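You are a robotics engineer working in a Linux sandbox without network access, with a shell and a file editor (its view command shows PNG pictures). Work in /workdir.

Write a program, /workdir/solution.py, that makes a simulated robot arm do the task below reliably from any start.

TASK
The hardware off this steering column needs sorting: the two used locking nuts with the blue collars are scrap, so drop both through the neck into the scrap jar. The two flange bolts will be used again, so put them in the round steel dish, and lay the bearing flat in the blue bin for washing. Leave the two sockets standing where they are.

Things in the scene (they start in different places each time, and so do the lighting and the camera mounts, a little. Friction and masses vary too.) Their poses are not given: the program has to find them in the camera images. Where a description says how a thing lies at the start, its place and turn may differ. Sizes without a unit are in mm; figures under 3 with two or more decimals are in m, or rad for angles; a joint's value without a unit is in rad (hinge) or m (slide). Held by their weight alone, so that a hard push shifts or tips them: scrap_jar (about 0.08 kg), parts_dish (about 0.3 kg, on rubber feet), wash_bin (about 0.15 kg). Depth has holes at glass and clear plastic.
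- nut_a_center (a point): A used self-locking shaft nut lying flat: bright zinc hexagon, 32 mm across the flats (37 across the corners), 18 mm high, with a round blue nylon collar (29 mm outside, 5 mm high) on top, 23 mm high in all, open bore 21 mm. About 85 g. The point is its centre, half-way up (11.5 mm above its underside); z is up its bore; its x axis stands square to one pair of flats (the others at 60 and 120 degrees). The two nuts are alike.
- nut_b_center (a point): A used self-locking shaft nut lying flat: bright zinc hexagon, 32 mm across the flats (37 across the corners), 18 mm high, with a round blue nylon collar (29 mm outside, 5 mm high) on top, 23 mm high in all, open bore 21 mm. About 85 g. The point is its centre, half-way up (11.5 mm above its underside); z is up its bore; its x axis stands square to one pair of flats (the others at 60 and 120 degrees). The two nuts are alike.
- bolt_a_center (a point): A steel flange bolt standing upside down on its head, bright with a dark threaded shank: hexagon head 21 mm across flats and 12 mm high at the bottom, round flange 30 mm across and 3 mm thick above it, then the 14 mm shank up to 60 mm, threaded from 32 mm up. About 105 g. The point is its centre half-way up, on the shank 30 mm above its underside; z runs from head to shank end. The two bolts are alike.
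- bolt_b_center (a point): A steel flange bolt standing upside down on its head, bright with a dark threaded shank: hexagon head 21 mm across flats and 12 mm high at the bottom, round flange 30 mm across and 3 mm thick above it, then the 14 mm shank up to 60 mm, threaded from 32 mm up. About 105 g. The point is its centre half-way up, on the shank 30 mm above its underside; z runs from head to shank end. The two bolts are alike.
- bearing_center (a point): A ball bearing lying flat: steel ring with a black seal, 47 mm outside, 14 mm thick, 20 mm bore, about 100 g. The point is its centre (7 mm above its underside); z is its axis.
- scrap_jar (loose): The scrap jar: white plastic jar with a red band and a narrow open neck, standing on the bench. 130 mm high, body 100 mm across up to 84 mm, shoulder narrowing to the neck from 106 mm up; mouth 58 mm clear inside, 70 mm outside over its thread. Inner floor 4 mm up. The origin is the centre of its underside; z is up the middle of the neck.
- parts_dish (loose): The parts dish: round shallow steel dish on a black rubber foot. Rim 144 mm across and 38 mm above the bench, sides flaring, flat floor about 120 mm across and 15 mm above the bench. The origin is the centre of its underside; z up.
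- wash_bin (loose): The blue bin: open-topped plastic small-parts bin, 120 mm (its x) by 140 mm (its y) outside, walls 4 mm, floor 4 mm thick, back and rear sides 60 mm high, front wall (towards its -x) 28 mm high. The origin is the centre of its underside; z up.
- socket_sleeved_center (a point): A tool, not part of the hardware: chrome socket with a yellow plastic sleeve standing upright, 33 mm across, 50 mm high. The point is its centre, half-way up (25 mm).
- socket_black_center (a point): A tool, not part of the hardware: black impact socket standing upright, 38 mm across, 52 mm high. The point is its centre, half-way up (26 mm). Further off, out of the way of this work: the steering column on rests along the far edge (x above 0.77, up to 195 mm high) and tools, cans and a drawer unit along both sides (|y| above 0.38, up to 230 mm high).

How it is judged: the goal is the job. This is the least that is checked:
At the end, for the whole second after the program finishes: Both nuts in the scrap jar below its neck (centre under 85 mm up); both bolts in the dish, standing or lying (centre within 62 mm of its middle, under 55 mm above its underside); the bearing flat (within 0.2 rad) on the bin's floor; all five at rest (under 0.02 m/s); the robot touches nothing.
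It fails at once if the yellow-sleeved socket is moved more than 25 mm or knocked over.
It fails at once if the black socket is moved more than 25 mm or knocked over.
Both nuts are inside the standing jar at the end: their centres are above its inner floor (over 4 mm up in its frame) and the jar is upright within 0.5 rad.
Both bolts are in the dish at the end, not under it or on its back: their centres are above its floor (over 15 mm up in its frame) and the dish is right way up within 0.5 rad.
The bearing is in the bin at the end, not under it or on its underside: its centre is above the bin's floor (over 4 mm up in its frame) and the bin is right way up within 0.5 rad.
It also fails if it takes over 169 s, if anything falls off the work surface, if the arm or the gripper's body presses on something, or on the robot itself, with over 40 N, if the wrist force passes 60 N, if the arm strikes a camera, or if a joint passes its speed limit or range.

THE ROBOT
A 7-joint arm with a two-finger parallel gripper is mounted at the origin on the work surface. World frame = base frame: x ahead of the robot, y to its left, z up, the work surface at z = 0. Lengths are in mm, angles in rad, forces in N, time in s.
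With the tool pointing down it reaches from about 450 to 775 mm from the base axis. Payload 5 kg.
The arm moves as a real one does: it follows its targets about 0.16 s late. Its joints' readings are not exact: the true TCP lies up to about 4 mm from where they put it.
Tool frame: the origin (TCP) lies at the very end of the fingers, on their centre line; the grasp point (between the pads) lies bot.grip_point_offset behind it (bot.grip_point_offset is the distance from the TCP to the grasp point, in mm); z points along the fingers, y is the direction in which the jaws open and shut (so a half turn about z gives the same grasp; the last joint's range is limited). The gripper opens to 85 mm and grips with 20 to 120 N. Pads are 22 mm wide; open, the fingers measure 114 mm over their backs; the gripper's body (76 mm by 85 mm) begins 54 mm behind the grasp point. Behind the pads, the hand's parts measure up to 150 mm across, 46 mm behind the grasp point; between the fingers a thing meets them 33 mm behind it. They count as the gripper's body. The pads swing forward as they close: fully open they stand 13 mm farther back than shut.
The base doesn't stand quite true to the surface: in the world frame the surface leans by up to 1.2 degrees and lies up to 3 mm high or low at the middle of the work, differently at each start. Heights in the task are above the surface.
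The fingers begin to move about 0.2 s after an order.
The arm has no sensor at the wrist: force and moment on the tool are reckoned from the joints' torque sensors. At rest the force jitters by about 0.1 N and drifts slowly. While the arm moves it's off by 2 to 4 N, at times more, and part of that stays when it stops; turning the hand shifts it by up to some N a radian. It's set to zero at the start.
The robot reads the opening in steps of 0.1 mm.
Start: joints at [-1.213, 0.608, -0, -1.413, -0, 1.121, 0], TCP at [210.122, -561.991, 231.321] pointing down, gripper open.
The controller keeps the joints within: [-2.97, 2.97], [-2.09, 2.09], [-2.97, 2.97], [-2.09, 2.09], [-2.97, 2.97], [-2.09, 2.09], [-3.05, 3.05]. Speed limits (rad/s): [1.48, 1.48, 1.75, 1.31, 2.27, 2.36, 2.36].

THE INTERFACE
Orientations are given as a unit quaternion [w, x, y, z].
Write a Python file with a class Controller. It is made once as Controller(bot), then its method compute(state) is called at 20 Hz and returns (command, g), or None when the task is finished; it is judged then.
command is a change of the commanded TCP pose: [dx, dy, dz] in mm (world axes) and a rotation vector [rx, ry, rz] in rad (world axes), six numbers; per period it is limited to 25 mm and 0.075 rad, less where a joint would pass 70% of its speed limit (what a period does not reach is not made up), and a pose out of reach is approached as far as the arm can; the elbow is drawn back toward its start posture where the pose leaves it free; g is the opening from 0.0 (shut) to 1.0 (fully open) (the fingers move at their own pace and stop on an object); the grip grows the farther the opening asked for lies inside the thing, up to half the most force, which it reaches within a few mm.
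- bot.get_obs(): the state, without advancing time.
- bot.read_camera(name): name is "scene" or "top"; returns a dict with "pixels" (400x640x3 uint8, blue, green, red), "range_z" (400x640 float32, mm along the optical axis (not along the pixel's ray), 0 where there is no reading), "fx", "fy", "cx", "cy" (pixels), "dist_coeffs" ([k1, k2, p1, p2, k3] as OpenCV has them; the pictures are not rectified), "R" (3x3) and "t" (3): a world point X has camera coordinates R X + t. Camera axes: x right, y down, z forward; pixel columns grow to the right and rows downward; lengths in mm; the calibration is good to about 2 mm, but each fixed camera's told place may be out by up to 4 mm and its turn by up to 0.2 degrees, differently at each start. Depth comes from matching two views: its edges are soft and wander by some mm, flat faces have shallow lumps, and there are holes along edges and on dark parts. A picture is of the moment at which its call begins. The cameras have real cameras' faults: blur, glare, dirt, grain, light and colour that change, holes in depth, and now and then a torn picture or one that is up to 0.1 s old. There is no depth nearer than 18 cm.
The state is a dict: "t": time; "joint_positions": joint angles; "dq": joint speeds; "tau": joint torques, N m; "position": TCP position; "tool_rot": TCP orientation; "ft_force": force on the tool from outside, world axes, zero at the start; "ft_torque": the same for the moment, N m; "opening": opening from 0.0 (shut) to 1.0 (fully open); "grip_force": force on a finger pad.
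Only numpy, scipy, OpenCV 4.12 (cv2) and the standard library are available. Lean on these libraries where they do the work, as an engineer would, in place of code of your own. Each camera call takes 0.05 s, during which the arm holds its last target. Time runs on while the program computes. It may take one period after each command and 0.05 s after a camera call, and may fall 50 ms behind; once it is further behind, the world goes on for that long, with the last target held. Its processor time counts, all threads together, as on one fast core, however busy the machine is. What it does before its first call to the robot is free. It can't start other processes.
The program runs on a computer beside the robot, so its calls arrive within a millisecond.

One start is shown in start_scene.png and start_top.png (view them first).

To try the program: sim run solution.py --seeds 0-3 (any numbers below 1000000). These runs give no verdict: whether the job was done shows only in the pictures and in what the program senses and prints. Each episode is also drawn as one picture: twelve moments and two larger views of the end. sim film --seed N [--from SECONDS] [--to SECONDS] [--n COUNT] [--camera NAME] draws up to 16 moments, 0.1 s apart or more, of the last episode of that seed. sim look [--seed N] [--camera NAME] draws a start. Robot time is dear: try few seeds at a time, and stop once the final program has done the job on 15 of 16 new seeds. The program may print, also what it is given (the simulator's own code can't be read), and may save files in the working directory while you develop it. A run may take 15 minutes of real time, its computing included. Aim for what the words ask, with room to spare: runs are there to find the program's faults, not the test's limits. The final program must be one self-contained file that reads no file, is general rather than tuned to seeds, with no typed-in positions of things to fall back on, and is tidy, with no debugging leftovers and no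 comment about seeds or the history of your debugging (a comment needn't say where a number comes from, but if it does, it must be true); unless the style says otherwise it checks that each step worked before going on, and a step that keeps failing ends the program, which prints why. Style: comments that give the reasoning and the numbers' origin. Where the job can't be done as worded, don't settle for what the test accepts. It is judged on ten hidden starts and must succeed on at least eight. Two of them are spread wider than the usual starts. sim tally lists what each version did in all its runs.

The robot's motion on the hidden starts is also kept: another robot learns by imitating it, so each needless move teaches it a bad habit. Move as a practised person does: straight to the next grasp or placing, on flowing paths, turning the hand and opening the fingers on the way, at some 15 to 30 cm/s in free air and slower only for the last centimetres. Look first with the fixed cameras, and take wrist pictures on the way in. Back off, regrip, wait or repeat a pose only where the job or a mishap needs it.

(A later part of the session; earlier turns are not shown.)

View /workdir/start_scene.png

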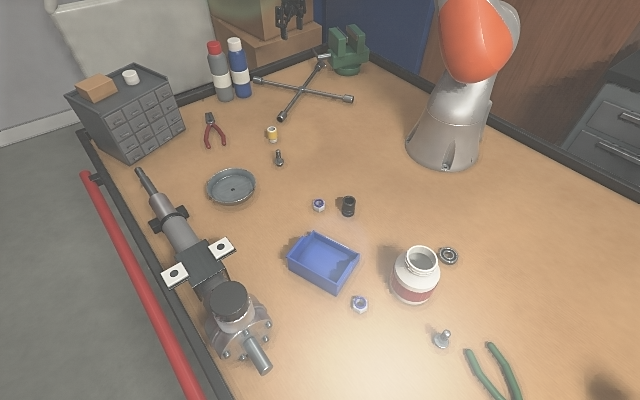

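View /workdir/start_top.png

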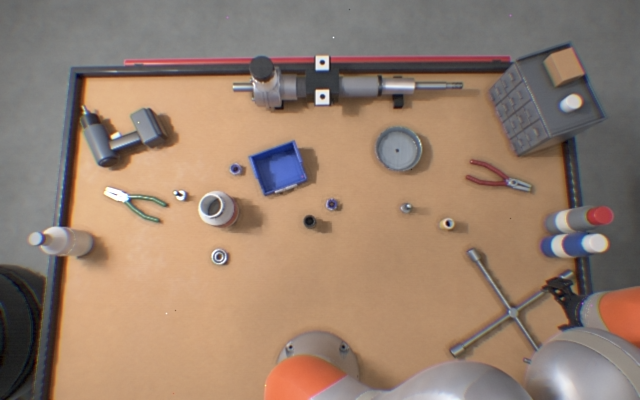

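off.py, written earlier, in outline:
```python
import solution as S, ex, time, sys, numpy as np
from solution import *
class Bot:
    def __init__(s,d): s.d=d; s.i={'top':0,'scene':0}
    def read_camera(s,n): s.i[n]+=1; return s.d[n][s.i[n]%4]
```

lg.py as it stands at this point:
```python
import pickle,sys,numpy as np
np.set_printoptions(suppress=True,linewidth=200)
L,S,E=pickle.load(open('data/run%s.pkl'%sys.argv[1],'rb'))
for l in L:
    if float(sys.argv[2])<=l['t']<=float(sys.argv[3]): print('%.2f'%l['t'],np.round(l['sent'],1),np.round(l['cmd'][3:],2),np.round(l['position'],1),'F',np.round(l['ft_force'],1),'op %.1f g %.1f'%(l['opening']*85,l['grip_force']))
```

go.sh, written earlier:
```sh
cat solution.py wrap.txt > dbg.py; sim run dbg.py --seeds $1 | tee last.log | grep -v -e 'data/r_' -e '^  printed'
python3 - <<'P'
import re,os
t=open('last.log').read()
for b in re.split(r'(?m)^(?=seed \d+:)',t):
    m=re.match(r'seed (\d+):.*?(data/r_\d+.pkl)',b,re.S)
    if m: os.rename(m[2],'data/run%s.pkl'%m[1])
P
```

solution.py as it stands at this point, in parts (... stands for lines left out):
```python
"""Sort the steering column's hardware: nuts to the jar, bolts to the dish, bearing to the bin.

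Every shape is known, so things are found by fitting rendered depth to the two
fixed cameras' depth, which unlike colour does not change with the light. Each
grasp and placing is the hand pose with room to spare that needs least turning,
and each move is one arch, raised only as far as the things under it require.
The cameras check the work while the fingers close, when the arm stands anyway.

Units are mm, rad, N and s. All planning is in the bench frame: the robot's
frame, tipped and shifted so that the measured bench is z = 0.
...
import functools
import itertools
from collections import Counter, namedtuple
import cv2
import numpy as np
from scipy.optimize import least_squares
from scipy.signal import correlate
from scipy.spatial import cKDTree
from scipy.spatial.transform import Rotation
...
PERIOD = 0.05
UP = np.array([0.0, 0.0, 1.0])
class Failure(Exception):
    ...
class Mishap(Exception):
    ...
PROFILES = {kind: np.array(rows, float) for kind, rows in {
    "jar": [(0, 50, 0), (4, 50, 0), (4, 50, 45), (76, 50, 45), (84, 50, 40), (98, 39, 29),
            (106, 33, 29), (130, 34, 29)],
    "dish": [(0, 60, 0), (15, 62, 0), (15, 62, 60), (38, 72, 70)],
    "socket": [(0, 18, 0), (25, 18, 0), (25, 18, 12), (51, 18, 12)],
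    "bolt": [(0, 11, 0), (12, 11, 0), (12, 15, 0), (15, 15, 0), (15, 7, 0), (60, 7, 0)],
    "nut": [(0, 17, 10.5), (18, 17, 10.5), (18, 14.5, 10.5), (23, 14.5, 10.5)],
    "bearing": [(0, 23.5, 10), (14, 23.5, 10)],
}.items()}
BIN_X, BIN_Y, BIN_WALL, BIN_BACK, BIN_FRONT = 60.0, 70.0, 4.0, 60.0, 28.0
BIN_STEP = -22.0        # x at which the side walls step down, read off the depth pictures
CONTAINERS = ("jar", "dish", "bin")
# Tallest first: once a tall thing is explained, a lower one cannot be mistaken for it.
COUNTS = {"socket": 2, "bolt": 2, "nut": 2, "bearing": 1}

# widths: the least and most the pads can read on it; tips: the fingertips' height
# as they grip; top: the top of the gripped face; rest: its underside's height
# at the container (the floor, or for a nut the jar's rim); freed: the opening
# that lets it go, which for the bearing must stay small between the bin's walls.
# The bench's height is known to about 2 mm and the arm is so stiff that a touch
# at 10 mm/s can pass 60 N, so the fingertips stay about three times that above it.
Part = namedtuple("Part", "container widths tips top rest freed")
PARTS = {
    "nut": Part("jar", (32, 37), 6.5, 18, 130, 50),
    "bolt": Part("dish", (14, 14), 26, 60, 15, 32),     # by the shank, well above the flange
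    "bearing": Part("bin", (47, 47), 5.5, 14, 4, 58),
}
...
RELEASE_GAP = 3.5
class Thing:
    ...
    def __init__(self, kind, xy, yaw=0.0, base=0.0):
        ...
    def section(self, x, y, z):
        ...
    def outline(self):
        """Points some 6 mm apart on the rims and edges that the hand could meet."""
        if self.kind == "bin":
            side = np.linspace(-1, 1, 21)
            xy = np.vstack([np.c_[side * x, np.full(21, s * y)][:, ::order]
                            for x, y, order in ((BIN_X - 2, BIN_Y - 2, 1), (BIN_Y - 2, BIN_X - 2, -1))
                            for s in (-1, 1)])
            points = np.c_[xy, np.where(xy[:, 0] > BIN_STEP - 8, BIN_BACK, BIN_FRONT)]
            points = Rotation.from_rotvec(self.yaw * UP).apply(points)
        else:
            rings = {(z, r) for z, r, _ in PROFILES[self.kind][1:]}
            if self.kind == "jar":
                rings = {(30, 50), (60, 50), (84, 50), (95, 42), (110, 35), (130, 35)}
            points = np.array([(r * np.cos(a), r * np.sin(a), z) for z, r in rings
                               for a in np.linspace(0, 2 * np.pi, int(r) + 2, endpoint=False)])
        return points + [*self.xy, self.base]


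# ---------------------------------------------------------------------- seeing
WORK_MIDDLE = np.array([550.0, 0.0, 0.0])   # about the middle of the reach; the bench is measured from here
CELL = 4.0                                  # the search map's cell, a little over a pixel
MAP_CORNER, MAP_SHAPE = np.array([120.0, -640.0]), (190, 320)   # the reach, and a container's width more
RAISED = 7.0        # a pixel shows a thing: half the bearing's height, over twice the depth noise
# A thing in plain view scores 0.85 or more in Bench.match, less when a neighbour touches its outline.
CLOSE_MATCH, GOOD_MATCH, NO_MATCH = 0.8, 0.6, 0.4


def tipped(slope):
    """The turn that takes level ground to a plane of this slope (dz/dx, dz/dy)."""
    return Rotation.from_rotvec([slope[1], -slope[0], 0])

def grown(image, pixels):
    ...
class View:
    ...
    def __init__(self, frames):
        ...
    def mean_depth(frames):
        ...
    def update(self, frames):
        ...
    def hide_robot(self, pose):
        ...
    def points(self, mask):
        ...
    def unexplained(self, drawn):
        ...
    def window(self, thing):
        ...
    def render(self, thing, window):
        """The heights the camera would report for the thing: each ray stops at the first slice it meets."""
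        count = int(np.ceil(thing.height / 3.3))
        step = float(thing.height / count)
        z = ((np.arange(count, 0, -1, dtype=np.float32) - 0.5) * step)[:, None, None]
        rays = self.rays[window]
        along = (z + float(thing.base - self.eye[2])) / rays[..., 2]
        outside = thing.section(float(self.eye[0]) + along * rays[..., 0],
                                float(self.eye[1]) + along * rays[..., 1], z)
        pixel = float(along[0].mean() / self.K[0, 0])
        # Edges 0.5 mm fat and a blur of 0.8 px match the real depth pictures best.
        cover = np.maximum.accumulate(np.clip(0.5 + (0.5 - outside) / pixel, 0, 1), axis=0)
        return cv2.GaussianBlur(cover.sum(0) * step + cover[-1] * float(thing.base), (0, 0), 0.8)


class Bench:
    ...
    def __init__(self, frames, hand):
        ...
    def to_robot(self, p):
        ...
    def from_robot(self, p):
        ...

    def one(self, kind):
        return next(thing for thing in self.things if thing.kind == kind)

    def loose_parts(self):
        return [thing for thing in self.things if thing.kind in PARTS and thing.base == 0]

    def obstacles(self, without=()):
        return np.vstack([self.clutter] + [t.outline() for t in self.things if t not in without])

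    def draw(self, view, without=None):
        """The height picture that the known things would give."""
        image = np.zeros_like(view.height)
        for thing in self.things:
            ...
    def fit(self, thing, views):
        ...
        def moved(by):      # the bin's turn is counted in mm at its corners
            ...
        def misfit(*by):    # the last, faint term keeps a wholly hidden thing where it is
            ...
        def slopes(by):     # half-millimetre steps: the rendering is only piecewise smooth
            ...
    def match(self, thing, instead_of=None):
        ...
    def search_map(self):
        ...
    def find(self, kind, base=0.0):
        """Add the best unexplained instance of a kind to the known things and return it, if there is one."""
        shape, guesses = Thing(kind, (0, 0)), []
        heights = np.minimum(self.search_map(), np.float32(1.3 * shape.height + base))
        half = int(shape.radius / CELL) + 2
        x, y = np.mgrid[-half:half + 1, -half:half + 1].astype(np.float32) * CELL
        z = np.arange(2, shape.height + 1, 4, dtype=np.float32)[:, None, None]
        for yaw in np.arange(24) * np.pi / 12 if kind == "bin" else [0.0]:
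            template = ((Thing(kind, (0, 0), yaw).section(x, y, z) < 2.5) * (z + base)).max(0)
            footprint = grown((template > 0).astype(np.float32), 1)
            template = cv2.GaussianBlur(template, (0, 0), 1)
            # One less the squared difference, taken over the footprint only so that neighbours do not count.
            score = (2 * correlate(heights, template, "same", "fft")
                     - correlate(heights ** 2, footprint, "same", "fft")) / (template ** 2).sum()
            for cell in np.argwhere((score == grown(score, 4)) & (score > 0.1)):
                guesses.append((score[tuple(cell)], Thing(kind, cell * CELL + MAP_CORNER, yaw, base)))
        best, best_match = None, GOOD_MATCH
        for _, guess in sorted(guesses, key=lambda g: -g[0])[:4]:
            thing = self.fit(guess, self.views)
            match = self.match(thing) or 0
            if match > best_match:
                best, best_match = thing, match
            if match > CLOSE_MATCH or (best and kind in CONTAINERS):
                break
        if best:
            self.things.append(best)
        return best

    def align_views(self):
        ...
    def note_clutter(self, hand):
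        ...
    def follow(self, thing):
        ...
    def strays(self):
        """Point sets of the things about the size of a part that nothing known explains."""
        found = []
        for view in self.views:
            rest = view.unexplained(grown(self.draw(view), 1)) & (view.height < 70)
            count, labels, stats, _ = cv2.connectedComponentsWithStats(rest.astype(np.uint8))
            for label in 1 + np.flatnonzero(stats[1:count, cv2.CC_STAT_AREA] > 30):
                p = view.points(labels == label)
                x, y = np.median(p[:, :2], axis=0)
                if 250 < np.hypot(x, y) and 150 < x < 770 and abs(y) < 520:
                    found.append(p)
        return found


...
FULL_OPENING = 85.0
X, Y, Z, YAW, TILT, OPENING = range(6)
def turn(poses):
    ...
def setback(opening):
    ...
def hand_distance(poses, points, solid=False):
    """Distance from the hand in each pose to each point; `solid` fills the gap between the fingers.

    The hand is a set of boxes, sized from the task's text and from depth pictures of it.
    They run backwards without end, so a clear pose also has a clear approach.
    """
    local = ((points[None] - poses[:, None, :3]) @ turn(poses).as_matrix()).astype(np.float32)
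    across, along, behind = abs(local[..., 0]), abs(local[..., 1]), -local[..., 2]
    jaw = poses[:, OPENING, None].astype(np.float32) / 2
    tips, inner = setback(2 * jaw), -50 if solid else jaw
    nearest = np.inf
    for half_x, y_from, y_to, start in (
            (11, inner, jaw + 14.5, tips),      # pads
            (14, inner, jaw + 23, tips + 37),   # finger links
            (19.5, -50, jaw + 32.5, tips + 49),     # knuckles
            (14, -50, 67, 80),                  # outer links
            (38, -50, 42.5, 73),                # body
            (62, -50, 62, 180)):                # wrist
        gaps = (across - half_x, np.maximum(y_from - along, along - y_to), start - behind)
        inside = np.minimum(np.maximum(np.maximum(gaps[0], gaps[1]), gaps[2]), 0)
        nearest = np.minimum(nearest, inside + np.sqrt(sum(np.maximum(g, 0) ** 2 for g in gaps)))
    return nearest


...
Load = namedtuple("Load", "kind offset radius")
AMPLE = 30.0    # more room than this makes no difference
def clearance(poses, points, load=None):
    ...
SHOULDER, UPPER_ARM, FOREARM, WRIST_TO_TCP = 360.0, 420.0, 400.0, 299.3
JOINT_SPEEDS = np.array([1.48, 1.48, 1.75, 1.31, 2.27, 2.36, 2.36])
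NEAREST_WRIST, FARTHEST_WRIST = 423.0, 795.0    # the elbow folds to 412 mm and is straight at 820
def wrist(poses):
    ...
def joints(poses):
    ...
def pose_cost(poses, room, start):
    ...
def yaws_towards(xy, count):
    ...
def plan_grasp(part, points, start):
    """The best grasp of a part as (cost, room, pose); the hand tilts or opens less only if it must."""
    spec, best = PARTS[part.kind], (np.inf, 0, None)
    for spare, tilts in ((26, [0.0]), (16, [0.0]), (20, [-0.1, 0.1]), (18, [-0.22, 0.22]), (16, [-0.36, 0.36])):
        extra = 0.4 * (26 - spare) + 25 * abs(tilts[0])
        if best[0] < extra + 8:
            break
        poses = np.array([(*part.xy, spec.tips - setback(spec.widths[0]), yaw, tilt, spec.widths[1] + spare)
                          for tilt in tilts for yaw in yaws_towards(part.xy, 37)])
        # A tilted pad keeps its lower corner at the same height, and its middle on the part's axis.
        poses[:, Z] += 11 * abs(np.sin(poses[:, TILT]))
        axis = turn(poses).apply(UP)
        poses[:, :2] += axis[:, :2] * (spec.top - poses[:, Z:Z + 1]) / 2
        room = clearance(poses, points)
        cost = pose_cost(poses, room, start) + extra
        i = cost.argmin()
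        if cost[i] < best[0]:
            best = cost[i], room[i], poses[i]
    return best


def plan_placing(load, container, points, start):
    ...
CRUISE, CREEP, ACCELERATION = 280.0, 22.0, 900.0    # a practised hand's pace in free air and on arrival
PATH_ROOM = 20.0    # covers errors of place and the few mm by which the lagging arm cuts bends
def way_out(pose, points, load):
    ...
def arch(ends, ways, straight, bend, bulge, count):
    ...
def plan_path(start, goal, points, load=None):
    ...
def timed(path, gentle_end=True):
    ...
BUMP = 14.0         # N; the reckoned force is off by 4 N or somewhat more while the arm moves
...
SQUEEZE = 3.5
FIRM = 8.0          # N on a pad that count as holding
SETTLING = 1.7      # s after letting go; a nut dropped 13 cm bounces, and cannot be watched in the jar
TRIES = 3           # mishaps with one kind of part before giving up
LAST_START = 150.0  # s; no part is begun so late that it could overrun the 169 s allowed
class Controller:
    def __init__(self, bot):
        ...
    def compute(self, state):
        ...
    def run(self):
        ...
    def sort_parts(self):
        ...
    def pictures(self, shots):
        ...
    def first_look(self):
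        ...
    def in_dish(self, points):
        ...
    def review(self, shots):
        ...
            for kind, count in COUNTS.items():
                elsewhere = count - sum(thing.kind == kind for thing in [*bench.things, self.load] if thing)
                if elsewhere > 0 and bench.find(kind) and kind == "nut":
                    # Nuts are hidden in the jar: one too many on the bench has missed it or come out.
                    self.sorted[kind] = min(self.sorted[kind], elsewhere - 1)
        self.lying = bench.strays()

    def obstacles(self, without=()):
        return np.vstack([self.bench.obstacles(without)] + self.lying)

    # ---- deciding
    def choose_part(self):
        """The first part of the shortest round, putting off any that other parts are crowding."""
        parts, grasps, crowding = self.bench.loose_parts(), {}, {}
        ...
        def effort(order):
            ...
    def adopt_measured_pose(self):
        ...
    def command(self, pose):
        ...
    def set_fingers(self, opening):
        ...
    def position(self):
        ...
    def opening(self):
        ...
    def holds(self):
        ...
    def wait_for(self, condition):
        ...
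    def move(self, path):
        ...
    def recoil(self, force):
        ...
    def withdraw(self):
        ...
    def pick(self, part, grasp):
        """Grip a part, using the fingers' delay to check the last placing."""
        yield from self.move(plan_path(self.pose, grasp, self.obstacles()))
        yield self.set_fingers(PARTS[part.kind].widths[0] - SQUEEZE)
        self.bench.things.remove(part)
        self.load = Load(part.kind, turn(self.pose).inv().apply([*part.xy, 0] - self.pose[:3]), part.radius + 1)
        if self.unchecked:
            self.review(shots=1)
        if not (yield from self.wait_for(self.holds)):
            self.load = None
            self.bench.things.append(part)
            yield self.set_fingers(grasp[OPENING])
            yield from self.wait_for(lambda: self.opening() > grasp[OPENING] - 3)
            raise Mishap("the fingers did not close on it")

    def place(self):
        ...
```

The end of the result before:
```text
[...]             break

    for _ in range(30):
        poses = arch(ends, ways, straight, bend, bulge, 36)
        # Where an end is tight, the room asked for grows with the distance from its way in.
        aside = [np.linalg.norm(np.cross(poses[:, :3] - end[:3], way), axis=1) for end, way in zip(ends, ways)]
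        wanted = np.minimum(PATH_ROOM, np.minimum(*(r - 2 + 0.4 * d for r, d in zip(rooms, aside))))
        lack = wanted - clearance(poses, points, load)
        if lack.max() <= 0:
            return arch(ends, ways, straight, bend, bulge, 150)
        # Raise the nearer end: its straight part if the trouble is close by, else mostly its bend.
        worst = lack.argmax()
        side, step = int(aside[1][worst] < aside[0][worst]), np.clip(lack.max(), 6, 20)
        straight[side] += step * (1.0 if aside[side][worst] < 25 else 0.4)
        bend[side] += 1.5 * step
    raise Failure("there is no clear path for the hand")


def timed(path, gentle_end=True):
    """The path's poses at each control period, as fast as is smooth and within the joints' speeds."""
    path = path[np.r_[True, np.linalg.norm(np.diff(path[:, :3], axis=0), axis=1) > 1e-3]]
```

```bash
cd /workdir; export OMP_NUM_THREADS=1 OPENBLAS_NUM_THREADS=1; python3 - <<'E'
s=open('solution.py').read()
def rep(a,b):
    global s
    assert s.count(a)==1,a
    s=s.replace(a,b)
rep("which unlike colour does not change with the light","which unlike colour hardly changes with the light")
rep("# widths: the least and most the pads can read on it; tips:","# widths: its least and greatest width between the pads; tips:")
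rep("a blur of 0.8 px match the real depth pictures best","a blur of 0.8 px make it look like the real depth pictures")
rep('''            side = np.linspace(-1, 1, 21)
            xy = np.vstack([np.c_[side * x, np.full(21, s * y)][:, ::order]
                            for x, y, order in ((BIN_X - 2, BIN_Y - 2, 1), (BIN_Y - 2, BIN_X - 2, -1))
                            for s in (-1, 1)])
''','''            corners = np.array([(-1, -1), (1, -1), (1, 1), (-1, 1)]) * (np.array([BIN_X, BIN_Y]) - BIN_WALL / 2)
            xy = np.linspace(corners, np.roll(corners, 1, axis=0), 21, endpoint=False).reshape(-1, 2)
''')
rep('''            if self.kind == "jar":
''','''            if self.kind == "jar":      # its side too, which a tilted hand can meet
''')
rep('''    for spare, tilts in ((26''','''    # 13 mm spare on each side is four times the error of place; tilts get past the jar or nearer the base.
    for spare, tilts in ((26''')
rep('''            (11, inner, jaw + 14.5, tips),      # pads
            (14, inner, jaw + 23, tips + 37),   # finger links
            (19.5, -50, jaw + 32.5, tips + 49),     # knuckles
            (14, -50, 67, 80),                  # outer links
            (38, -50, 42.5, 73),                # body
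            (62, -50, 62, 180)):                # wrist
''','''            (11, inner, jaw + 14.5, tips),              # pads
            (14, inner, jaw + 23, tips + 37),           # finger links
            (19.5, -np.inf, jaw + 32.5, tips + 49),     # knuckles
            (14, -np.inf, 67, 80),                      # outer links
            (38, -np.inf, 42.5, 73),                    # body
            (62, -np.inf, 62, 180)):                    # wrist
''')
rep("-50 if solid","-np.inf if solid")
open('solution.py','w').write(s)
from off import *
om=Bench.match
for sd in range(12):
    d=ex.load(sd); c=Controller(Bot(d)); c.state=d['st']; c.first_look(); b=c.bench
    for v in b.views: v.clutter[:]=False
    o={}
    def m(s,t,i=None):
        r=om(s,t,i); o[t.kind]=max(o.get(t.kind,(-9,)),(round(float(r or -1),2),*t.xy.astype(int).tolist())); return -1
    Bench.match=m
    for k in [*CONTAINERS,*COUNTS]: b.find(k)
    Bench.match=om; print(sd,o)
E
cp wrap.txt wrap0.txt
cat >> wrap.txt <<'E'

_pg=plan_grasp
import inspect
def plan_grasp(part,points,start):
    spec=PARTS[part.kind]; t={'nut':.36,'bolt':.22,'bearing':.22}[part.kind]
    poses = np.array([(*part.xy, spec.tips - setback(spec.widths[0]), yaw, tilt, spec.widths[1] + 16) for tilt in (-t,t) for yaw in yaws_towards(part.xy, 37)])
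    poses[:, Z] += 11 * abs(np.sin(poses[:, TILT])); axis = turn(poses).apply(UP)
    poses[:, :2] += axis[:, :2] * (spec.top - poses[:, Z:Z + 1]) / 2
    room = clearance(poses, points); cost = pose_cost(poses, room, start); i=cost.argmin()
    return cost[i],room[i],poses[i]
E
bash go.sh 7-8
cp wrap0.txt wrap.txt; cat >> wrap.txt <<'E'

_D=Controller
class Controller(_D):
    done=set()
    def pick(s,part,grasp):
        if part.kind=='bolt' and 'miss' not in s.done:
            s.done.add('miss'); d=turn(grasp).apply([30,0,0]); grasp=grasp+[*d,0,0,0]; part.xy=part.xy+d[:2]; print('INJECT miss')
        yield from super().pick(part,grasp)
    def command(s,pose):
        c,g=super().command(pose)
        if s.load and s.load.kind in('nut',) and s.load.kind not in s.done and pose[2]>12 and s.holds(): s.done.add(s.load.kind); s.drop=12; print('INJECT drop')
        if getattr(s,'drop',0)>0: s.drop-=1; g=.6
        return c,g
E
bash go.sh 9-10; cp wrap0.txt wrap.txt
```

```text
0 {'jar': (0.61, 727, 526), 'dish': (0.22, 187, -567), 'bin': (0.33, 196, -477), 'socket': (0.54, 336, -463), 'bolt': (0.49, 170, -559), 'nut': (0.66, 526, 614), 'bearing': (0.46, 509, 569)}
1 {'jar': (0.62, 724, 531), 'dish': (0.2, 197, -567), 'bin': (0.32, 186, -472), 'socket': (0.55, 335, -459), 'bolt': (0.53, 341, -454), 'nut': (0.61, 525, 621), 'bearing': (0.48, 506, 570)}
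2 {'jar': (0.6, 729, 529), 'dish': (0.24, 187, -571), 'bin': (0.31, 200, -475), 'socket': (0.57, 340, -457), 'bolt': (0.52, 524, 604), 'nut': (0.59, 530, 621), 'bearing': (0.46, 508, 569)}
3 {'jar': (0.61, 726, 529), 'dish': (0.23, 187, -568), 'bin': (0.32, 198, -479), 'socket': (0.55, 339, -462), 'bolt': (0.53, 342, -458), 'nut': (0.6, 555, -620), 'bearing': (0.46, 570, -573)}
4 {'jar': (0.62, 726, 525), 'dish': (0.23, 185, -560), 'bin': (0.32, 195, -478), 'socket': (0.58, 334, -463), 'bolt': (0.54, 336, -458), 'nut': (0.59, 548, -623), 'bearing': (0.56, 506, 570)}
5 {'jar': (0.6, 729, 529), 'dish': (0.25, 216, -544), 'bin': (0.34, 196, -480), 'socket': (0.55, 336, -464), 'bolt': (0.53, 338, -459), 'nut': (0.57, 529, 620), 'bearing': (0.4, 512, 574)}
6 {'jar': (0.6, 727, 529), 'dish': (0.25, 208, -558), 'bin': (0.36, 190, -477), 'socket': (0.54, 339, -466), 'bolt': (0.49, 343, -461), 'nut': (0.55, 520, 604), 'bearing': (0.49, 507, 567)}
7 {'jar': (0.62, 722, 527), 'dish': (0.22, 529, 527), 'bin': (0.06, 257, -578), 'socket': (0.63, 335, -459), 'bolt': (0.56, 516, 591), 'nut': (0.58, 552, -615), 'bearing': (0.45, 568, -571)}
8 {'jar': (0.61, 729, 524), 'dish': (0.25, 187, -572), 'bin': (0.34, 188, -478), 'socket': (0.57, 337, -463), 'bolt': (0.53, 339, -460), 'nut': (0.64, 529, 620), 'bearing': (0.45, 530, 621)}
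9 {'jar': (0.6, 729, 528), 'dish': (0.23, 187, -563), 'bin': (0.33, 187, -473), 'socket': (0.58, 339, -457), 'bolt': (0.54, 342, -456), 'nut': (0.62, 552, -615), 'bearing': (0.42, 552, -617)}
10 {'jar': (0.61, 728, 526), 'dish': (0.24, 220, -556), 'bin': (0.33, 196, -478), 'socket': (0.59, 336, -460), 'bolt': (0.54, 338, -457), 'nut': (0.58, 529, 619), 'bearing': (0.47, 507, 568)}
11 {'jar': (0.6, 722, 528), 'dish': (0.22, 219, -561), 'bin': (0.31, 195, -481), 'socket': (0.6, 336, -462), 'bolt': (0.53, 339, -459), 'nut': (0.57, 552, -615), 'bearing': (0.42, 566, -574)}
seed 7: ran (28.37 s, 0.42 s of it while the program computed)
  peaks (forces smoothed over 0.04 s; joint_speed as a share of its limit): {'wrist_N': 23.65, 'joint_speed': 0.59}
      2.9 bolt    T3.5 open 12.4->12.4 grip 58->58 F3.1 tilt 0.22 press 6
      review 0.10 [('bolt', array([-1.7, -6.1]))] [] 
      8.7 bolt    T1.5 open 12.3->12.3 grip 58->58 F4.5 tilt 0.22 press 5
      review 0.12 [] [] 
     12.6 nut     T3.1 open 30.7->30.7 grip 59->59 F3.7 tilt -0.36 press 13
      review 0.22 [] [] 
     18.9 bearing T1.6 open 44.3->44.3 grip 45->45 F3.3 tilt 0.22 press 29
      review 0.15 [] [] 
     22.5 nut     T2.2 open 30.4->30.4 grip 59->59 F3.7 tilt -0.36 press 18
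      review 0.29 [('jar', array([5.1, 1.8]))] [] [('bolt', 0.97), ('bolt', 0.85), ('bearing', 0.9)]
    done: both nuts are in the jar, both bolts in the dish and the bearing in the bin
seed 8: ran (27.99 s, 0.59 s of it while the program computed)
  peaks (forces smoothed over 0.04 s; joint_speed as a share of its limit): {'wrist_N': 15.24, 'joint_speed': 0.59}
      3.6 bolt    T1.9 open 12.2->12.2 grip 58->58 F3.3 tilt 0.22 press 2
      review 0.09 [] [] 
      7.8 nut     T2.3 open 30.5->30.5 grip 59->59 F3.7 tilt 0.36 press 14
      review 0.22 [('jar', array([-9.6,  3.1]))] [] 
     13.0 bearing T2.0 open 44.2->44.2 grip 36->36 F7.1 tilt 0.22 press 17
      review 0.16 [] [] 
     17.0 nut     T2.2 open 32.5->32.5 grip 60->60 F3.1 tilt 0.36 press 24
      review 0.50 [('bearing', array([-2.2, -4.1]))] [(array([721.,  85.,  34.]), 35)] 
     22.4 bolt    T2.9 open 12.3->12.3 grip 58->58 F3.7 tilt 0.22 press 2
      review 0.35 [('bolt', array([-2.8, -2.7]))] [(array([721.,  85.,  32.]), 32)] [('bolt', 0.87), ('bearing', 0.96), ('bolt', 0.92)]
    stopped: something has fallen over at [721.  85.] and cannot be picked up
seed 7 drawn, picture: /workdir/pics/film_29_7.png
seed 8 drawn, picture: /workdir/pics/film_29_8.png
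2 run
seed 9: ran (38.12 s, 0.82 s of it while the program computed)
  peaks (forces smoothed over 0.04 s; joint_speed as a share of its limit): {'wrist_N': 18.14, 'joint_speed': 0.58}
      3.7 bearing T1.9 open 44.2->44.2 grip 40->40 F3.8 tilt 0.00 press 13
      review 0.17 [] [] 
    INJECT drop
    nut: it slipped out of the fingers
      review 0.26 [('nut', 'new')] [] [('bearing', 0.93)]
     11.7 nut     T2.7 open 32.3->32.3 grip 60->60 F2.8 tilt 0.00 press 19
    INJECT miss
      review 0.30 [] [(array([ 553., -108.,   15.]), 76)] 
    bolt: the fingers did not close on it
      review 0.37 [('bolt', 'new'), ('bolt', 'gone')] [] [('bearing', 0.93)]
     21.0 bolt    T2.4 open 12.4->12.4 grip 58->58 F3.6 tilt 0.00 press 4
      review 0.16 [] [] 
     26.4 bolt    T2.1 open 12.3->12.3 grip 58->58 F3.1 tilt 0.00 press 4
      review 0.16 [] [] 
     31.1 nut     T3.3 open 31.8->31.8 grip 59->59 F3.1 tilt 0.00 press 18
      review 0.41 [] [] [('bearing', 0.92), ('bolt', 0.85), ('bolt', 0.94)]
    done: both nuts are in the jar, both bolts in the dish and the bearing in the bin
seed 10: ran (35.58 s, 0.92 s of it while the program computed)
  peaks (forces smoothed over 0.04 s; joint_speed as a share of its limit): {'wrist_N': 23.32, 'joint_speed': 0.58}
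      3.2 bearing T2.5 open 44.5->44.5 grip 54->54 F3.8 tilt 0.00 press 32
    INJECT miss
      review 0.11 [] [(array([459., -36.,  16.]), 87)] 
    bolt: the fingers did not close on it
      review 0.22 [('bolt', 'new'), ('bolt', 'gone')] [] [('bearing', 0.88)]
     12.3 bolt    T2.1 open 12.4->12.4 grip 58->58 F5.2 tilt 0.00 press 16
      review 0.17 [] [] 
    INJECT drop
    nut: it slipped out of the fingers
      review 0.29 [('nut', 'new')] [] [('bearing', 0.85), ('bolt', 0.84)]
     20.0 nut     T3.4 open 32.4->32.4 grip 60->60 F2.9 tilt 0.00 press 16
      review 0.28 [] [] 
     26.1 nut     T1.9 open 30.8->30.8 grip 59->59 F3.0 tilt 0.00 press 24
      review 0.31 [('jar', array([ 4.2, -0.2]))] [] 
     30.5 bolt    T2.4 open 12.4->12.4 grip 58->58 F3.2 tilt 0.00 press 3
      review 0.17 [] [] [('bearing', 0.86), ('bolt', None), ('bolt', 0.91)]
    done: both nuts are in the jar, both bolts in the dish and the bearing in the bin
seed 9 drawn, picture: /workdir/pics/film_31_9.png
seed 10 drawn, picture: /workdir/pics/film_31_10.png
2 run
```

```bash
cd /workdir; sim film --seed 8 --from 9.6 --to 11.1 --n 16 --camera scene; python3 lg.py 8 9.5 10.7; f=$(ls -t pics/part*|head -1); python3 -c "
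import cv2,numpy as np
a=cv2.imread('$f'); T=[cv2.resize(a[r*225+80:r*225+170,c*300+80:c*300+170],None,fx=4,fy=4,interpolation=cv2.INTER_CUBIC) for r in range(4) for c in range(4)]
cv2.imwrite('m.png',np.vstack([np.hstack(T[i*4:i*4+4]) for i in range(4)]))"
```

View /workdir/m.png

```text
picture: /workdir/pics/part_2_8.png
9.50 [702.3  57.6 163.5] [-1.21  0.36 28.5 ] [677.5  13.8 168.5] F [ 0.4  1.  -2.3] op 30.5 g 59.1
9.55 [705.8  64.3 161.4] [-1.21  0.36 28.5 ] [684.5  25.5 167.7] F [ 1.   2.1 -3.6] op 30.5 g 59.1
9.60 [708.2  69.6 159. ] [-1.21  0.36 28.5 ] [690.9  36.4 166.5] F [ 2.6  1.3 -1.2] op 30.5 g 59.1
9.65 [709.3  72.9 156.2] [-1.21  0.36 28.5 ] [696.3  46.2 165. ] F [ 1.6  1.3 -1. ] op 30.5 g 59.1
9.70 [709.1  74.3 153. ] [-1.21  0.36 28.5 ] [700.7  54.6 163.2] F [ 0.6  0.8 -1.4] op 30.5 g 59.1
9.75 [708.6  75.5 149.8] [-1.21  0.36 28.5 ] [704.1  61.5 161.1] F [ 2.4  1.1 -2.4] op 30.5 g 59.1
9.80 [708.3  76.3 147.3] [-1.21  0.36 28.5 ] [706.4  66.7 158.6] F [ 1.4  1.  -0.8] op 30.5 g 59.1
9.85 [708.   77.1 145.2] [-1.21  0.36 28.5 ] [707.5  70.2 155.8] F [ 0.9  1.7 -2.4] op 30.5 g 59.1
9.90 [707.8  77.6 143.6] [-1.21  0.36 28.5 ] [708.   72.7 152.9] F [ 1.7  0.8 -2.2] op 30.5 g 59.1
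9.95 [707.6  78.1 142.3] [-1.21  0.36 28.5 ] [708.1  74.4 150.2] F [ 0.8  1.6 -2.5] op 30.5 g 59.1
10.00 [707.5  78.3 141.7] [-1.21  0.36 28.5 ] [708.   75.7 147.9] F [-0.3  0.5 -3.3] op 30.5 g 59.1
10.05 [707.5  78.3 141.7] [-1.21  0.36 28.5 ] [707.9  76.6 145.9] F [-0.8  0.4 -2.3] op 30.5 g 59.1
10.10 [707.5  78.3 141.7] [-1.21  0.36 50.  ] [707.7  77.2 144.2] F [-0.8  1.4 -2.1] op 30.5 g 59.1
10.15 [707.5  78.3 141.7] [-1.21  0.36 50.  ] [707.6  77.7 143.1] F [-0.2 -0.  -2.8] op 30.5 g 59.1
10.20 [707.5  78.3 141.7] [-1.21  0.36 50.  ] [707.5  78.  142.4] F [ 0.2  0.5 -1.4] op 30.5 g 59.1
10.25 [707.5  78.3 141.7] [-1.21  0.36 50.  ] [707.5  78.1 142. ] F [ 0.4  0.3 -1.5] op 30.5 g 59.1
10.30 [707.5  78.3 141.7] [-1.21  0.36 50.  ] [707.5  78.2 141.8] F [ 0.6 -0.1 -1.8] op 30.5 g 59.1
10.35 [707.5  78.3 141.7] [-1.21  0.36 50.  ] [707.5  78.2 141.7] F [ 0.7 -0.2 -0.9] op 36.4 g 0.0
10.40 [707.6  77.9 142.7] [-1.21  0.36 50.  ] [707.5  78.3 141.7] F [ 0.6 -0.4 -1. ] op 43.6 g 0.0
10.45 [708.1  76.9 145.7] [-1.21  0.36 50.  ] [707.5  78.3 141.7] F [ 0.6 -0.2 -0.9] op 49.6 g 0.0
10.50 [708.5  75.7 149.2] [-1.21  0.36 50.  ] [707.5  78.2 141.8] F [ 0.4 -0.1 -1.4] op 50.0 g 0.0
10.55 [707.7  74.2 151.4] [-1.21  0.36 50.  ] [707.6  77.9 142.6] F [ 0.7  0.  -2.1] op 50.0 g 0.0
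10.60 [704.6  71.1 153.6] [-1.21  0.36 50.  ] [707.8  77.4 144.2] F [ 1.2  0.9 -1.6] op 50.0 g 0.0
10.65 [699.3  66.8 155.6] [-1.21  0.35 50.  ] [707.9  76.5 146.5] F [ 1.1  0.7 -0.5] op 50.0 g 0.0
10.70 [692.5  61.7 157.1] [-1.2   0.35 50.  ] [707.3  75.1 148.7] F [ 1.3  0.9 -2.6] op 50.0 g 0.0
```

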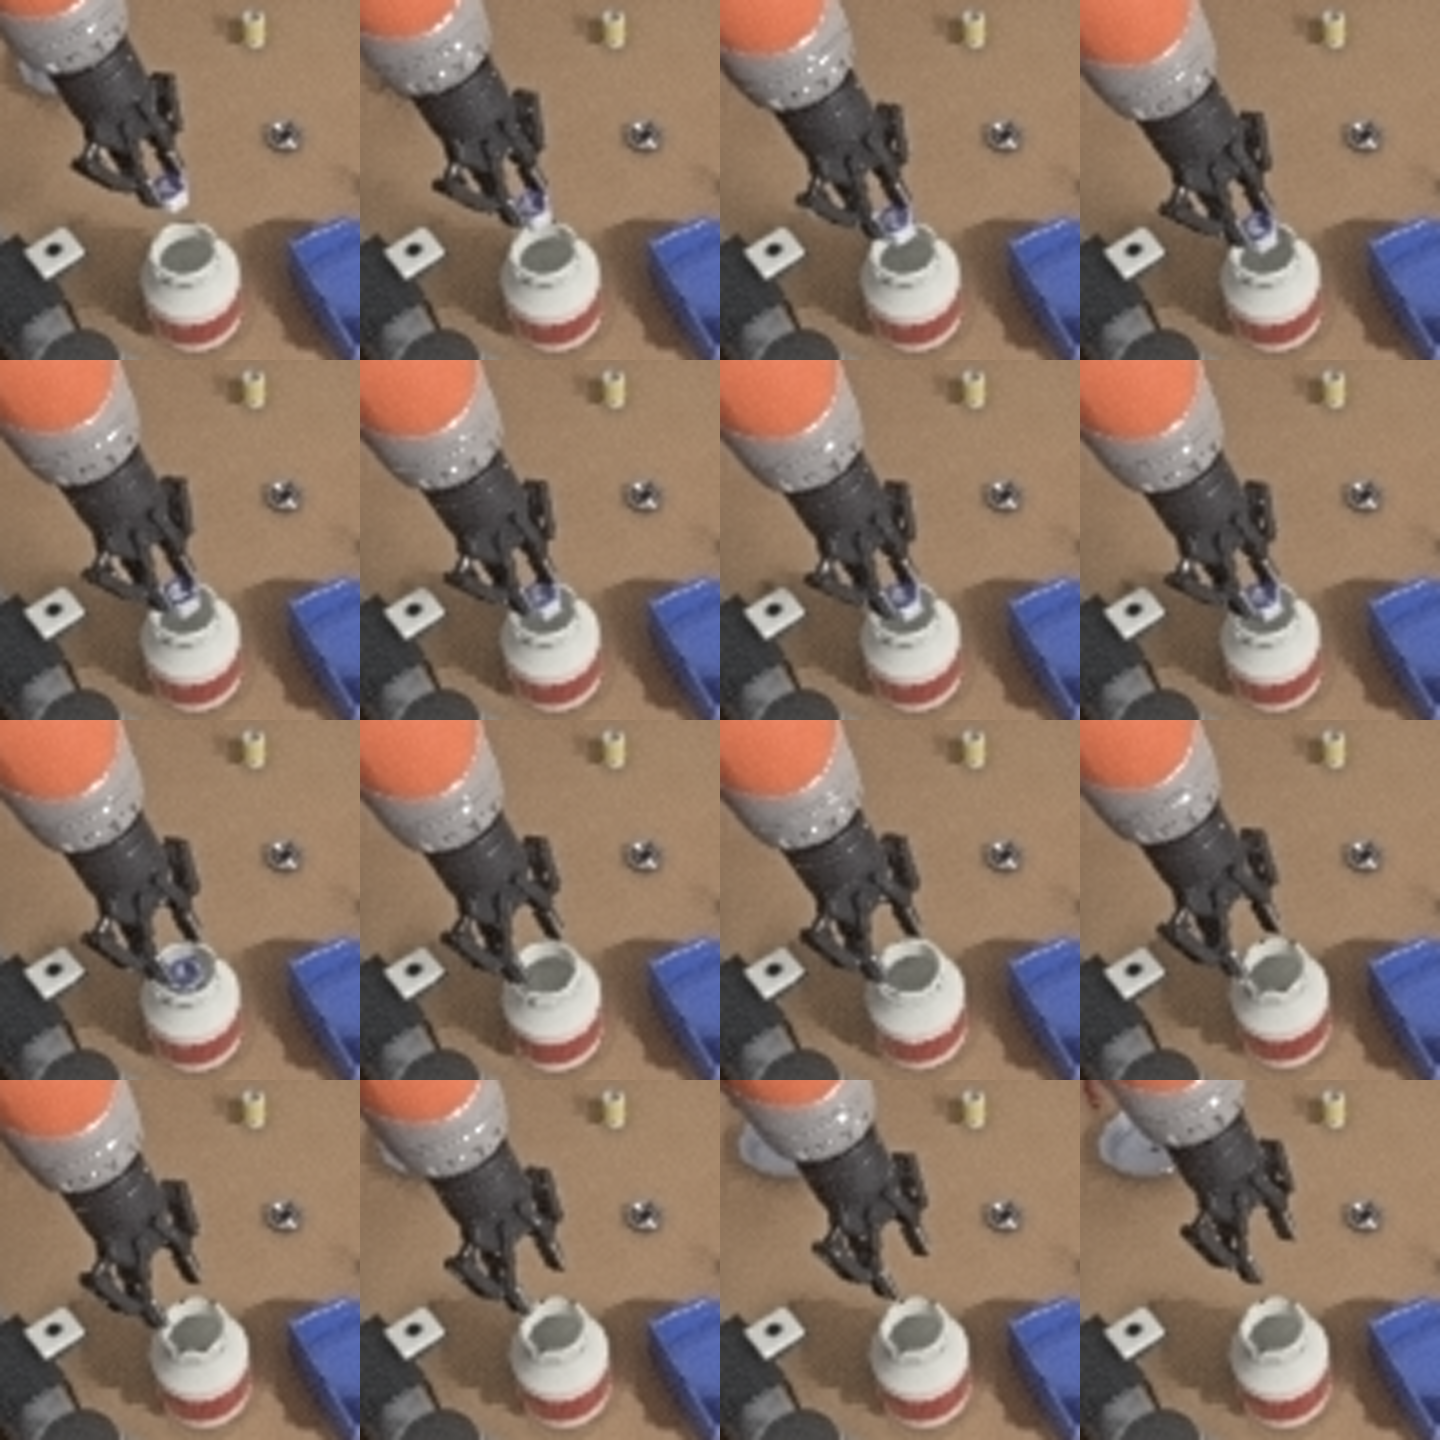

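```bash
cd /workdir; export OMP_NUM_THREADS=1 OPENBLAS_NUM_THREADS=1; python3 - <<'E'
s=open('solution.py').read()
def rep(a,b):
    global s
    assert s.count(a)==1,a
    s=s.replace(a,b)
rep('''                x, y = np.median(p[:, :2], axis=0)
                if 250 < np.hypot(x, y) and 150 < x < 770 and abs(y) < 520:
''','''                if self.in_work(np.median(p[:, :2], axis=0)):
''')
rep('''    def obstacles(self, without=()):
        return np.vstack([self.clutter]''','''    def in_work(self, xy):
        """Whether a place is in front of the robot, short of the column and the far tools, and not in the jar."""
        in_jar = any(t.kind == "jar" and np.linalg.norm(xy - t.xy) < t.radius for t in self.things)
        return 250 < np.linalg.norm(xy) < 830 and 150 < xy[0] < 770 and abs(xy[1]) < 550 and not in_jar

    def obstacles(self, without=()):
        return np.vstack([self.clutter]''')
rep('''                guesses.append((score[tuple(cell)], Thing(kind, cell * CELL + MAP_CORNER, yaw, base)))
''','''                xy = cell * CELL + MAP_CORNER
                if self.in_work(xy):
                    guesses.append((score[tuple(cell)], Thing(kind, xy, yaw, base)))
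''')
rep('''        if self.unchecked:
''','''        if part.kind == "nut" and self.sorted["nut"]:
            self.unchecked.add("jar")       # the first nut's landing can shift the light jar by a centimetre
        if self.unchecked:
''')
rep("# A thing in plain view scores 0.85 or more in Bench.match, less when a neighbour touches its outline.","# In Bench.match a thing in plain view scores about 0.9, less when a neighbour touches its outline,\n# while the tools at the edge of the work score up to about 0.6.")
rep("0.8, 0.6, 0.4","0.8, 0.62, 0.4")
open('solution.py','w').write(s)
E
python3 off.py $(seq 0 11) | grep -c 'bea('; python3 stress.py 0 60 8 | tail -3; sed -n '/the job$/,$p' solution.py | head -130; bash go.sh 100-103
```

```text
12
23 nut [580. 172.] tilt -0.36 op 53 room 3.6 path 3.6 carry 8.6 place 12.2 [1.41 1.22 2.19] z 165 179 cpu 0.09 T 1.8 1.6
59 bearing [494. 242.] tilt -0.36 op 63 room 3.5 path 3.5 carry 3.8 place 7.4 [1.97 1.01 2.17] z 162 97 cpu 0.08 T 1.8 1.6
Counter({'n': 300, 'tilt': np.int64(39), 'flag': 3})
# --------------------------------------------------------------------- the job
BUMP = 14.0         # N; the reckoned force is off by 4 N or somewhat more while the arm moves
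# The pads swing forward as they squeeze and so press the part onto the bench.
# Parts weigh about 1 N, so the fingers are asked only this far inside them.
SQUEEZE = 3.5
FIRM = 8.0          # N on a pad that count as holding
SETTLING = 1.7      # s after letting go; a nut dropped 13 cm bounces, and cannot be watched in the jar
TRIES = 3           # mishaps with one kind of part before giving up
LAST_START = 150.0  # s; no part is begun so late that it could overrun the 169 s allowed


class Controller:
    def __init__(self, bot):
        self.bot = bot
        self.state = self.bench = None
        self.pose = self.sent = None    # the commanded pose, in the bench's and in the robot's frame
        self.load = None                # what the hand holds
        self.free_force = np.zeros(3)   # what the force reads when nothing is touched
        self.sorted = Counter()         # parts let go in their containers and not seen to have left them
        self.unchecked = set()          # kinds of container used since the last look
        self.lying = []                 # point sets of things that have fallen over
        self.let_go_at = 0.0
        self.steps = self.run()

    def compute(self, state):
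        self.state = state
        return next(self.steps, None)

    def run(self):
        try:
            self.first_look()
            yield from self.sort_parts()
            print("done: both nuts are in the jar, both bolts in the dish and the bearing in the bin")
        except Failure as why:
            print("stopped:", why)

    def sort_parts(self):
        mishaps = Counter()
        while self.load or self.bench.loose_parts():
            if self.state["t"] > LAST_START:
                raise Failure("the time is up")
            part, grasp = (self.load, None) if self.load else self.choose_part()
            try:
                if not self.load:
                    yield from self.pick(part, grasp)
                yield from self.place()
                if self.bench.loose_parts():
                    continue        # this placing is checked during the next grasp
            except Mishap as what:
                print(f"{part.kind}: {what}")
                mishaps[part.kind] += 1
            yield from self.withdraw()
            if part.kind == "nut":
                yield from self.wait_for(lambda: self.state["t"] > self.let_go_at + SETTLING)
            self.review(shots=2)
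            if mishaps[part.kind] >= TRIES:
                raise Failure(f"{TRIES} tries with a {part.kind} went wrong")
        for p in self.lying:
            if not self.in_dish(p):
                raise Failure(f"something has fallen over at {np.round(p[:, :2].mean(0))} and cannot be picked up")
        for kind, spec in PARTS.items():
            if self.sorted[kind] < COUNTS[kind]:
                raise Failure(f"a {kind} is neither in the {spec.container} nor to be seen on the bench")

    # ---- looking
    def pictures(self, shots):
        return [[self.bot.read_camera(name) for _ in range(shots)] for name in ("top", "scene")]

    def first_look(self):
        self.adopt_measured_pose()
        for tries_left in reversed(range(TRIES)):
            try:
                self.bench = Bench(self.pictures(3), self.state["position"])
            except Failure:
                if not tries_left:
                    raise
            # A part still missing after the last try may be behind the arm; a later look can find it.
            if self.bench and len(self.bench.things) == len(CONTAINERS) + sum(COUNTS.values()):
                break
        heading = self.sent[1].apply([1, 0, 0])
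        self.pose = np.array([*self.position(), np.arctan2(heading[Y], heading[X]), 0, FULL_OPENING])

    def in_dish(self, points):
        return np.linalg.norm(np.median(points[:, :2], axis=0) - self.bench.one("dish").xy) < 62

    def review(self, shots):
        """Check that what was put down is in its container, and follow whatever has moved."""
        bench = self.bench
        for view, frames in zip(bench.views, self.pictures(shots)):
            view.update(frames)
            view.hide_robot(self.pose)
        lost = [thing for thing in bench.things
                if (thing.kind not in CONTAINERS or thing.kind in self.unchecked) and not bench.follow(thing)]
        self.unchecked.clear()
        bench.things = [thing for thing in bench.things if thing not in lost]
        for thing in lost:
            if thing.kind in CONTAINERS:
                if not bench.find(thing.kind):
                    raise Failure(f"the {thing.kind} is no longer standing")
            elif thing.base > 0 and not bench.find(thing.kind, thing.base):
                # A bolt that has toppled in the dish is still where it belongs.
                if not (thing.kind == "bolt" and any(self.in_dish(p) for p in bench.strays())):
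                    self.sorted[thing.kind] -= 1

        if bench.strays():
            for kind, count in COUNTS.items():
                elsewhere = count - sum(thing.kind == kind for thing in [*bench.things, self.load] if thing)
                if elsewhere > 0 and bench.find(kind) and kind == "nut":
                    # Nuts are hidden in the jar: one too many on the bench has missed it or come out.
                    self.sorted[kind] = min(self.sorted[kind], elsewhere - 1)
        self.lying = bench.strays()

    def obstacles(self, without=()):
        return np.vstack([self.bench.obstacles(without)] + self.lying)

    # ---- deciding
    def choose_part(self):
        """The first part of the shortest round, putting off any that other parts are crowding."""
        parts, grasps, crowding = self.bench.loose_parts(), {}, {}
        for part in parts:
            cost, room, grasps[part] = plan_grasp(part, self.obstacles([part]), self.pose)
            if room < -3 or not np.isfinite(cost):    # the hand's boxes are a few mm generous
                crowding[part] = np.inf
            else:
                crowding[part] = cost - plan_grasp(part, self.obstacles(parts), self.pose)[0] if room < 10 else 0

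        def effort(order):
            stops = [self.pose[:2]]
            for part in order:
                stops += [part.xy, self.bench.one(PARTS[part.kind].container).xy]
seed 100: ran (29.1 s, 0.9 s of it while the program computed)
  peaks (forces smoothed over 0.04 s; joint_speed as a share of its limit): {'wrist_N': 21.83, 'joint_speed': 0.58}
      3.8 bearing T2.9 open 44.2->44.2 grip 39->39 F4.8 tilt 0.00 press 15
      review 0.07 [] [] 
      8.8 bolt    T2.2 open 12.4->12.4 grip 58->58 F4.3 tilt 0.00 press 10
      review 0.09 [('bolt', array([-3. , -4.1]))] [] 
     13.5 bolt    T2.0 open 12.4->12.4 grip 58->58 F3.9 tilt 0.00 press 8
      review 0.17 [] [] 
     18.6 nut     T2.6 open 33.2->33.2 grip 60->60 F3.8 tilt 0.00 press 29
      review 0.25 [('bearing', array([-3.3, -2.2])), ('bolt', array([-3.6, -0.2]))] [] 
     23.7 nut     T1.8 open 33.1->33.1 grip 60->60 F2.7 tilt 0.00 press 21
      review 0.39 [] [] [('bearing', 0.93), ('bolt', 0.92), ('bolt', 0.95)]
    done: both nuts are in the jar, both bolts in the dish and the bearing in the bin
seed 101: ran (29.96 s, 0.86 s of it while the program computed)
  peaks (forces smoothed over 0.04 s; joint_speed as a share of its limit): {'wrist_N': 21.42, 'joint_speed': 0.57}
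      3.7 bearing T2.4 open 44.3->44.3 grip 41->41 F3.7 tilt 0.00 press 25
      review 0.08 [] [] 
      8.8 nut     T2.4 open 31.2->31.2 grip 59->59 F3.7 tilt 0.00 press 25
      review 0.12 [] [] 
     13.7 bolt    T2.4 open 12.4->12.4 grip 58->58 F2.8 tilt 0.00 press 9
      review 0.10 [] [] 
     18.8 bolt    T2.1 open 12.4->12.4 grip 58->58 F4.3 tilt 0.00 press 6
      review 0.23 [] [] 
     23.3 nut     T3.1 open 33.3->33.3 grip 60->60 F3.5 tilt 0.00 press 20
      review 0.30 [('jar', array([ 3.2, -3.9]))] [] [('bearing', 0.92), ('bolt', 0.97), ('bolt', 0.95)]
    done: both nuts are in the jar, both bolts in the dish and the bearing in the bin
seed 102: ran (29.45 s, 1.2 s of it while the program computed)
  peaks (forces smoothed over 0.04 s; joint_speed as a share of its limit): {'wrist_N': 21.5, 'joint_speed': 0.57}
      3.8 bearing T2.1 open 44.4->44.4 grip 51->51 F3.5 tilt 0.00 press 30
      review 0.07 [] [] 
      8.1 nut     T1.7 open 33.0->33.0 grip 60->60 F2.6 tilt 0.00 press 19
      review 0.20 [] [] 
     12.3 bolt    T3.5 open 12.3->12.3 grip 58->58 F2.9 tilt 0.00 press 14
      review 0.42 [('bolt', array([-2.5,  4.6]))] [] 
     17.9 nut     T2.9 open 31.0->31.0 grip 59->59 F3.5 tilt 0.00 press 14
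      review 0.33 [('jar', array([-1. ,  4.4]))] [] 
     23.4 bolt    T3.3 open 12.3->12.3 grip 58->58 F4.2 tilt 0.00 press 10
      review 0.26 [('bolt', array([-2.8,  2.3]))] [] [('bearing', 0.89), ('bolt', 0.95), ('bolt', 0.91)]
    done: both nuts are in the jar, both bolts in the dish and the bearing in the bin
seed 103: ran (29.25 s, 1.05 s of it while the program computed)
  peaks (forces smoothed over 0.04 s; joint_speed as a share of its limit): {'wrist_N': 24.81, 'joint_speed': 0.57}
      5.3 bearing T1.8 open 44.4->44.4 grip 48->48 F3.5 tilt 0.00 press 26
      review 0.08 [] [] 
      9.9 bolt    T2.8 open 12.4->12.4 grip 58->58 F3.6 tilt 0.00 press 16
      review 0.09 [('bolt', array([-3.7,  1. ]))] [] 
     14.9 bolt    T1.8 open 12.4->12.4 grip 58->58 F3.5 tilt 0.00 press 5
      review 0.14 [] [] 
     19.1 nut     T2.1 open 31.1->31.1 grip 59->59 F3.5 tilt 0.00 press 12
      review 0.18 [] [] 
     23.8 nut     T1.8 open 33.2->33.2 grip 60->60 F3.6 tilt 0.00 press 26
      review 0.37 [] [] [('bearing', 0.91), ('bolt', 0.96), ('bolt', 0.81)]
    done: both nuts are in the jar, both bolts in the dish and the bearing in the bin
seed 100 drawn, picture: /workdir/pics/film_35_100.png
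seed 101 drawn, picture: /workdir/pics/film_35_101.png
seed 102 drawn, picture: /workdir/pics/film_35_102.png
seed 103 drawn, picture: /workdir/pics/film_35_103.png
4 run
```

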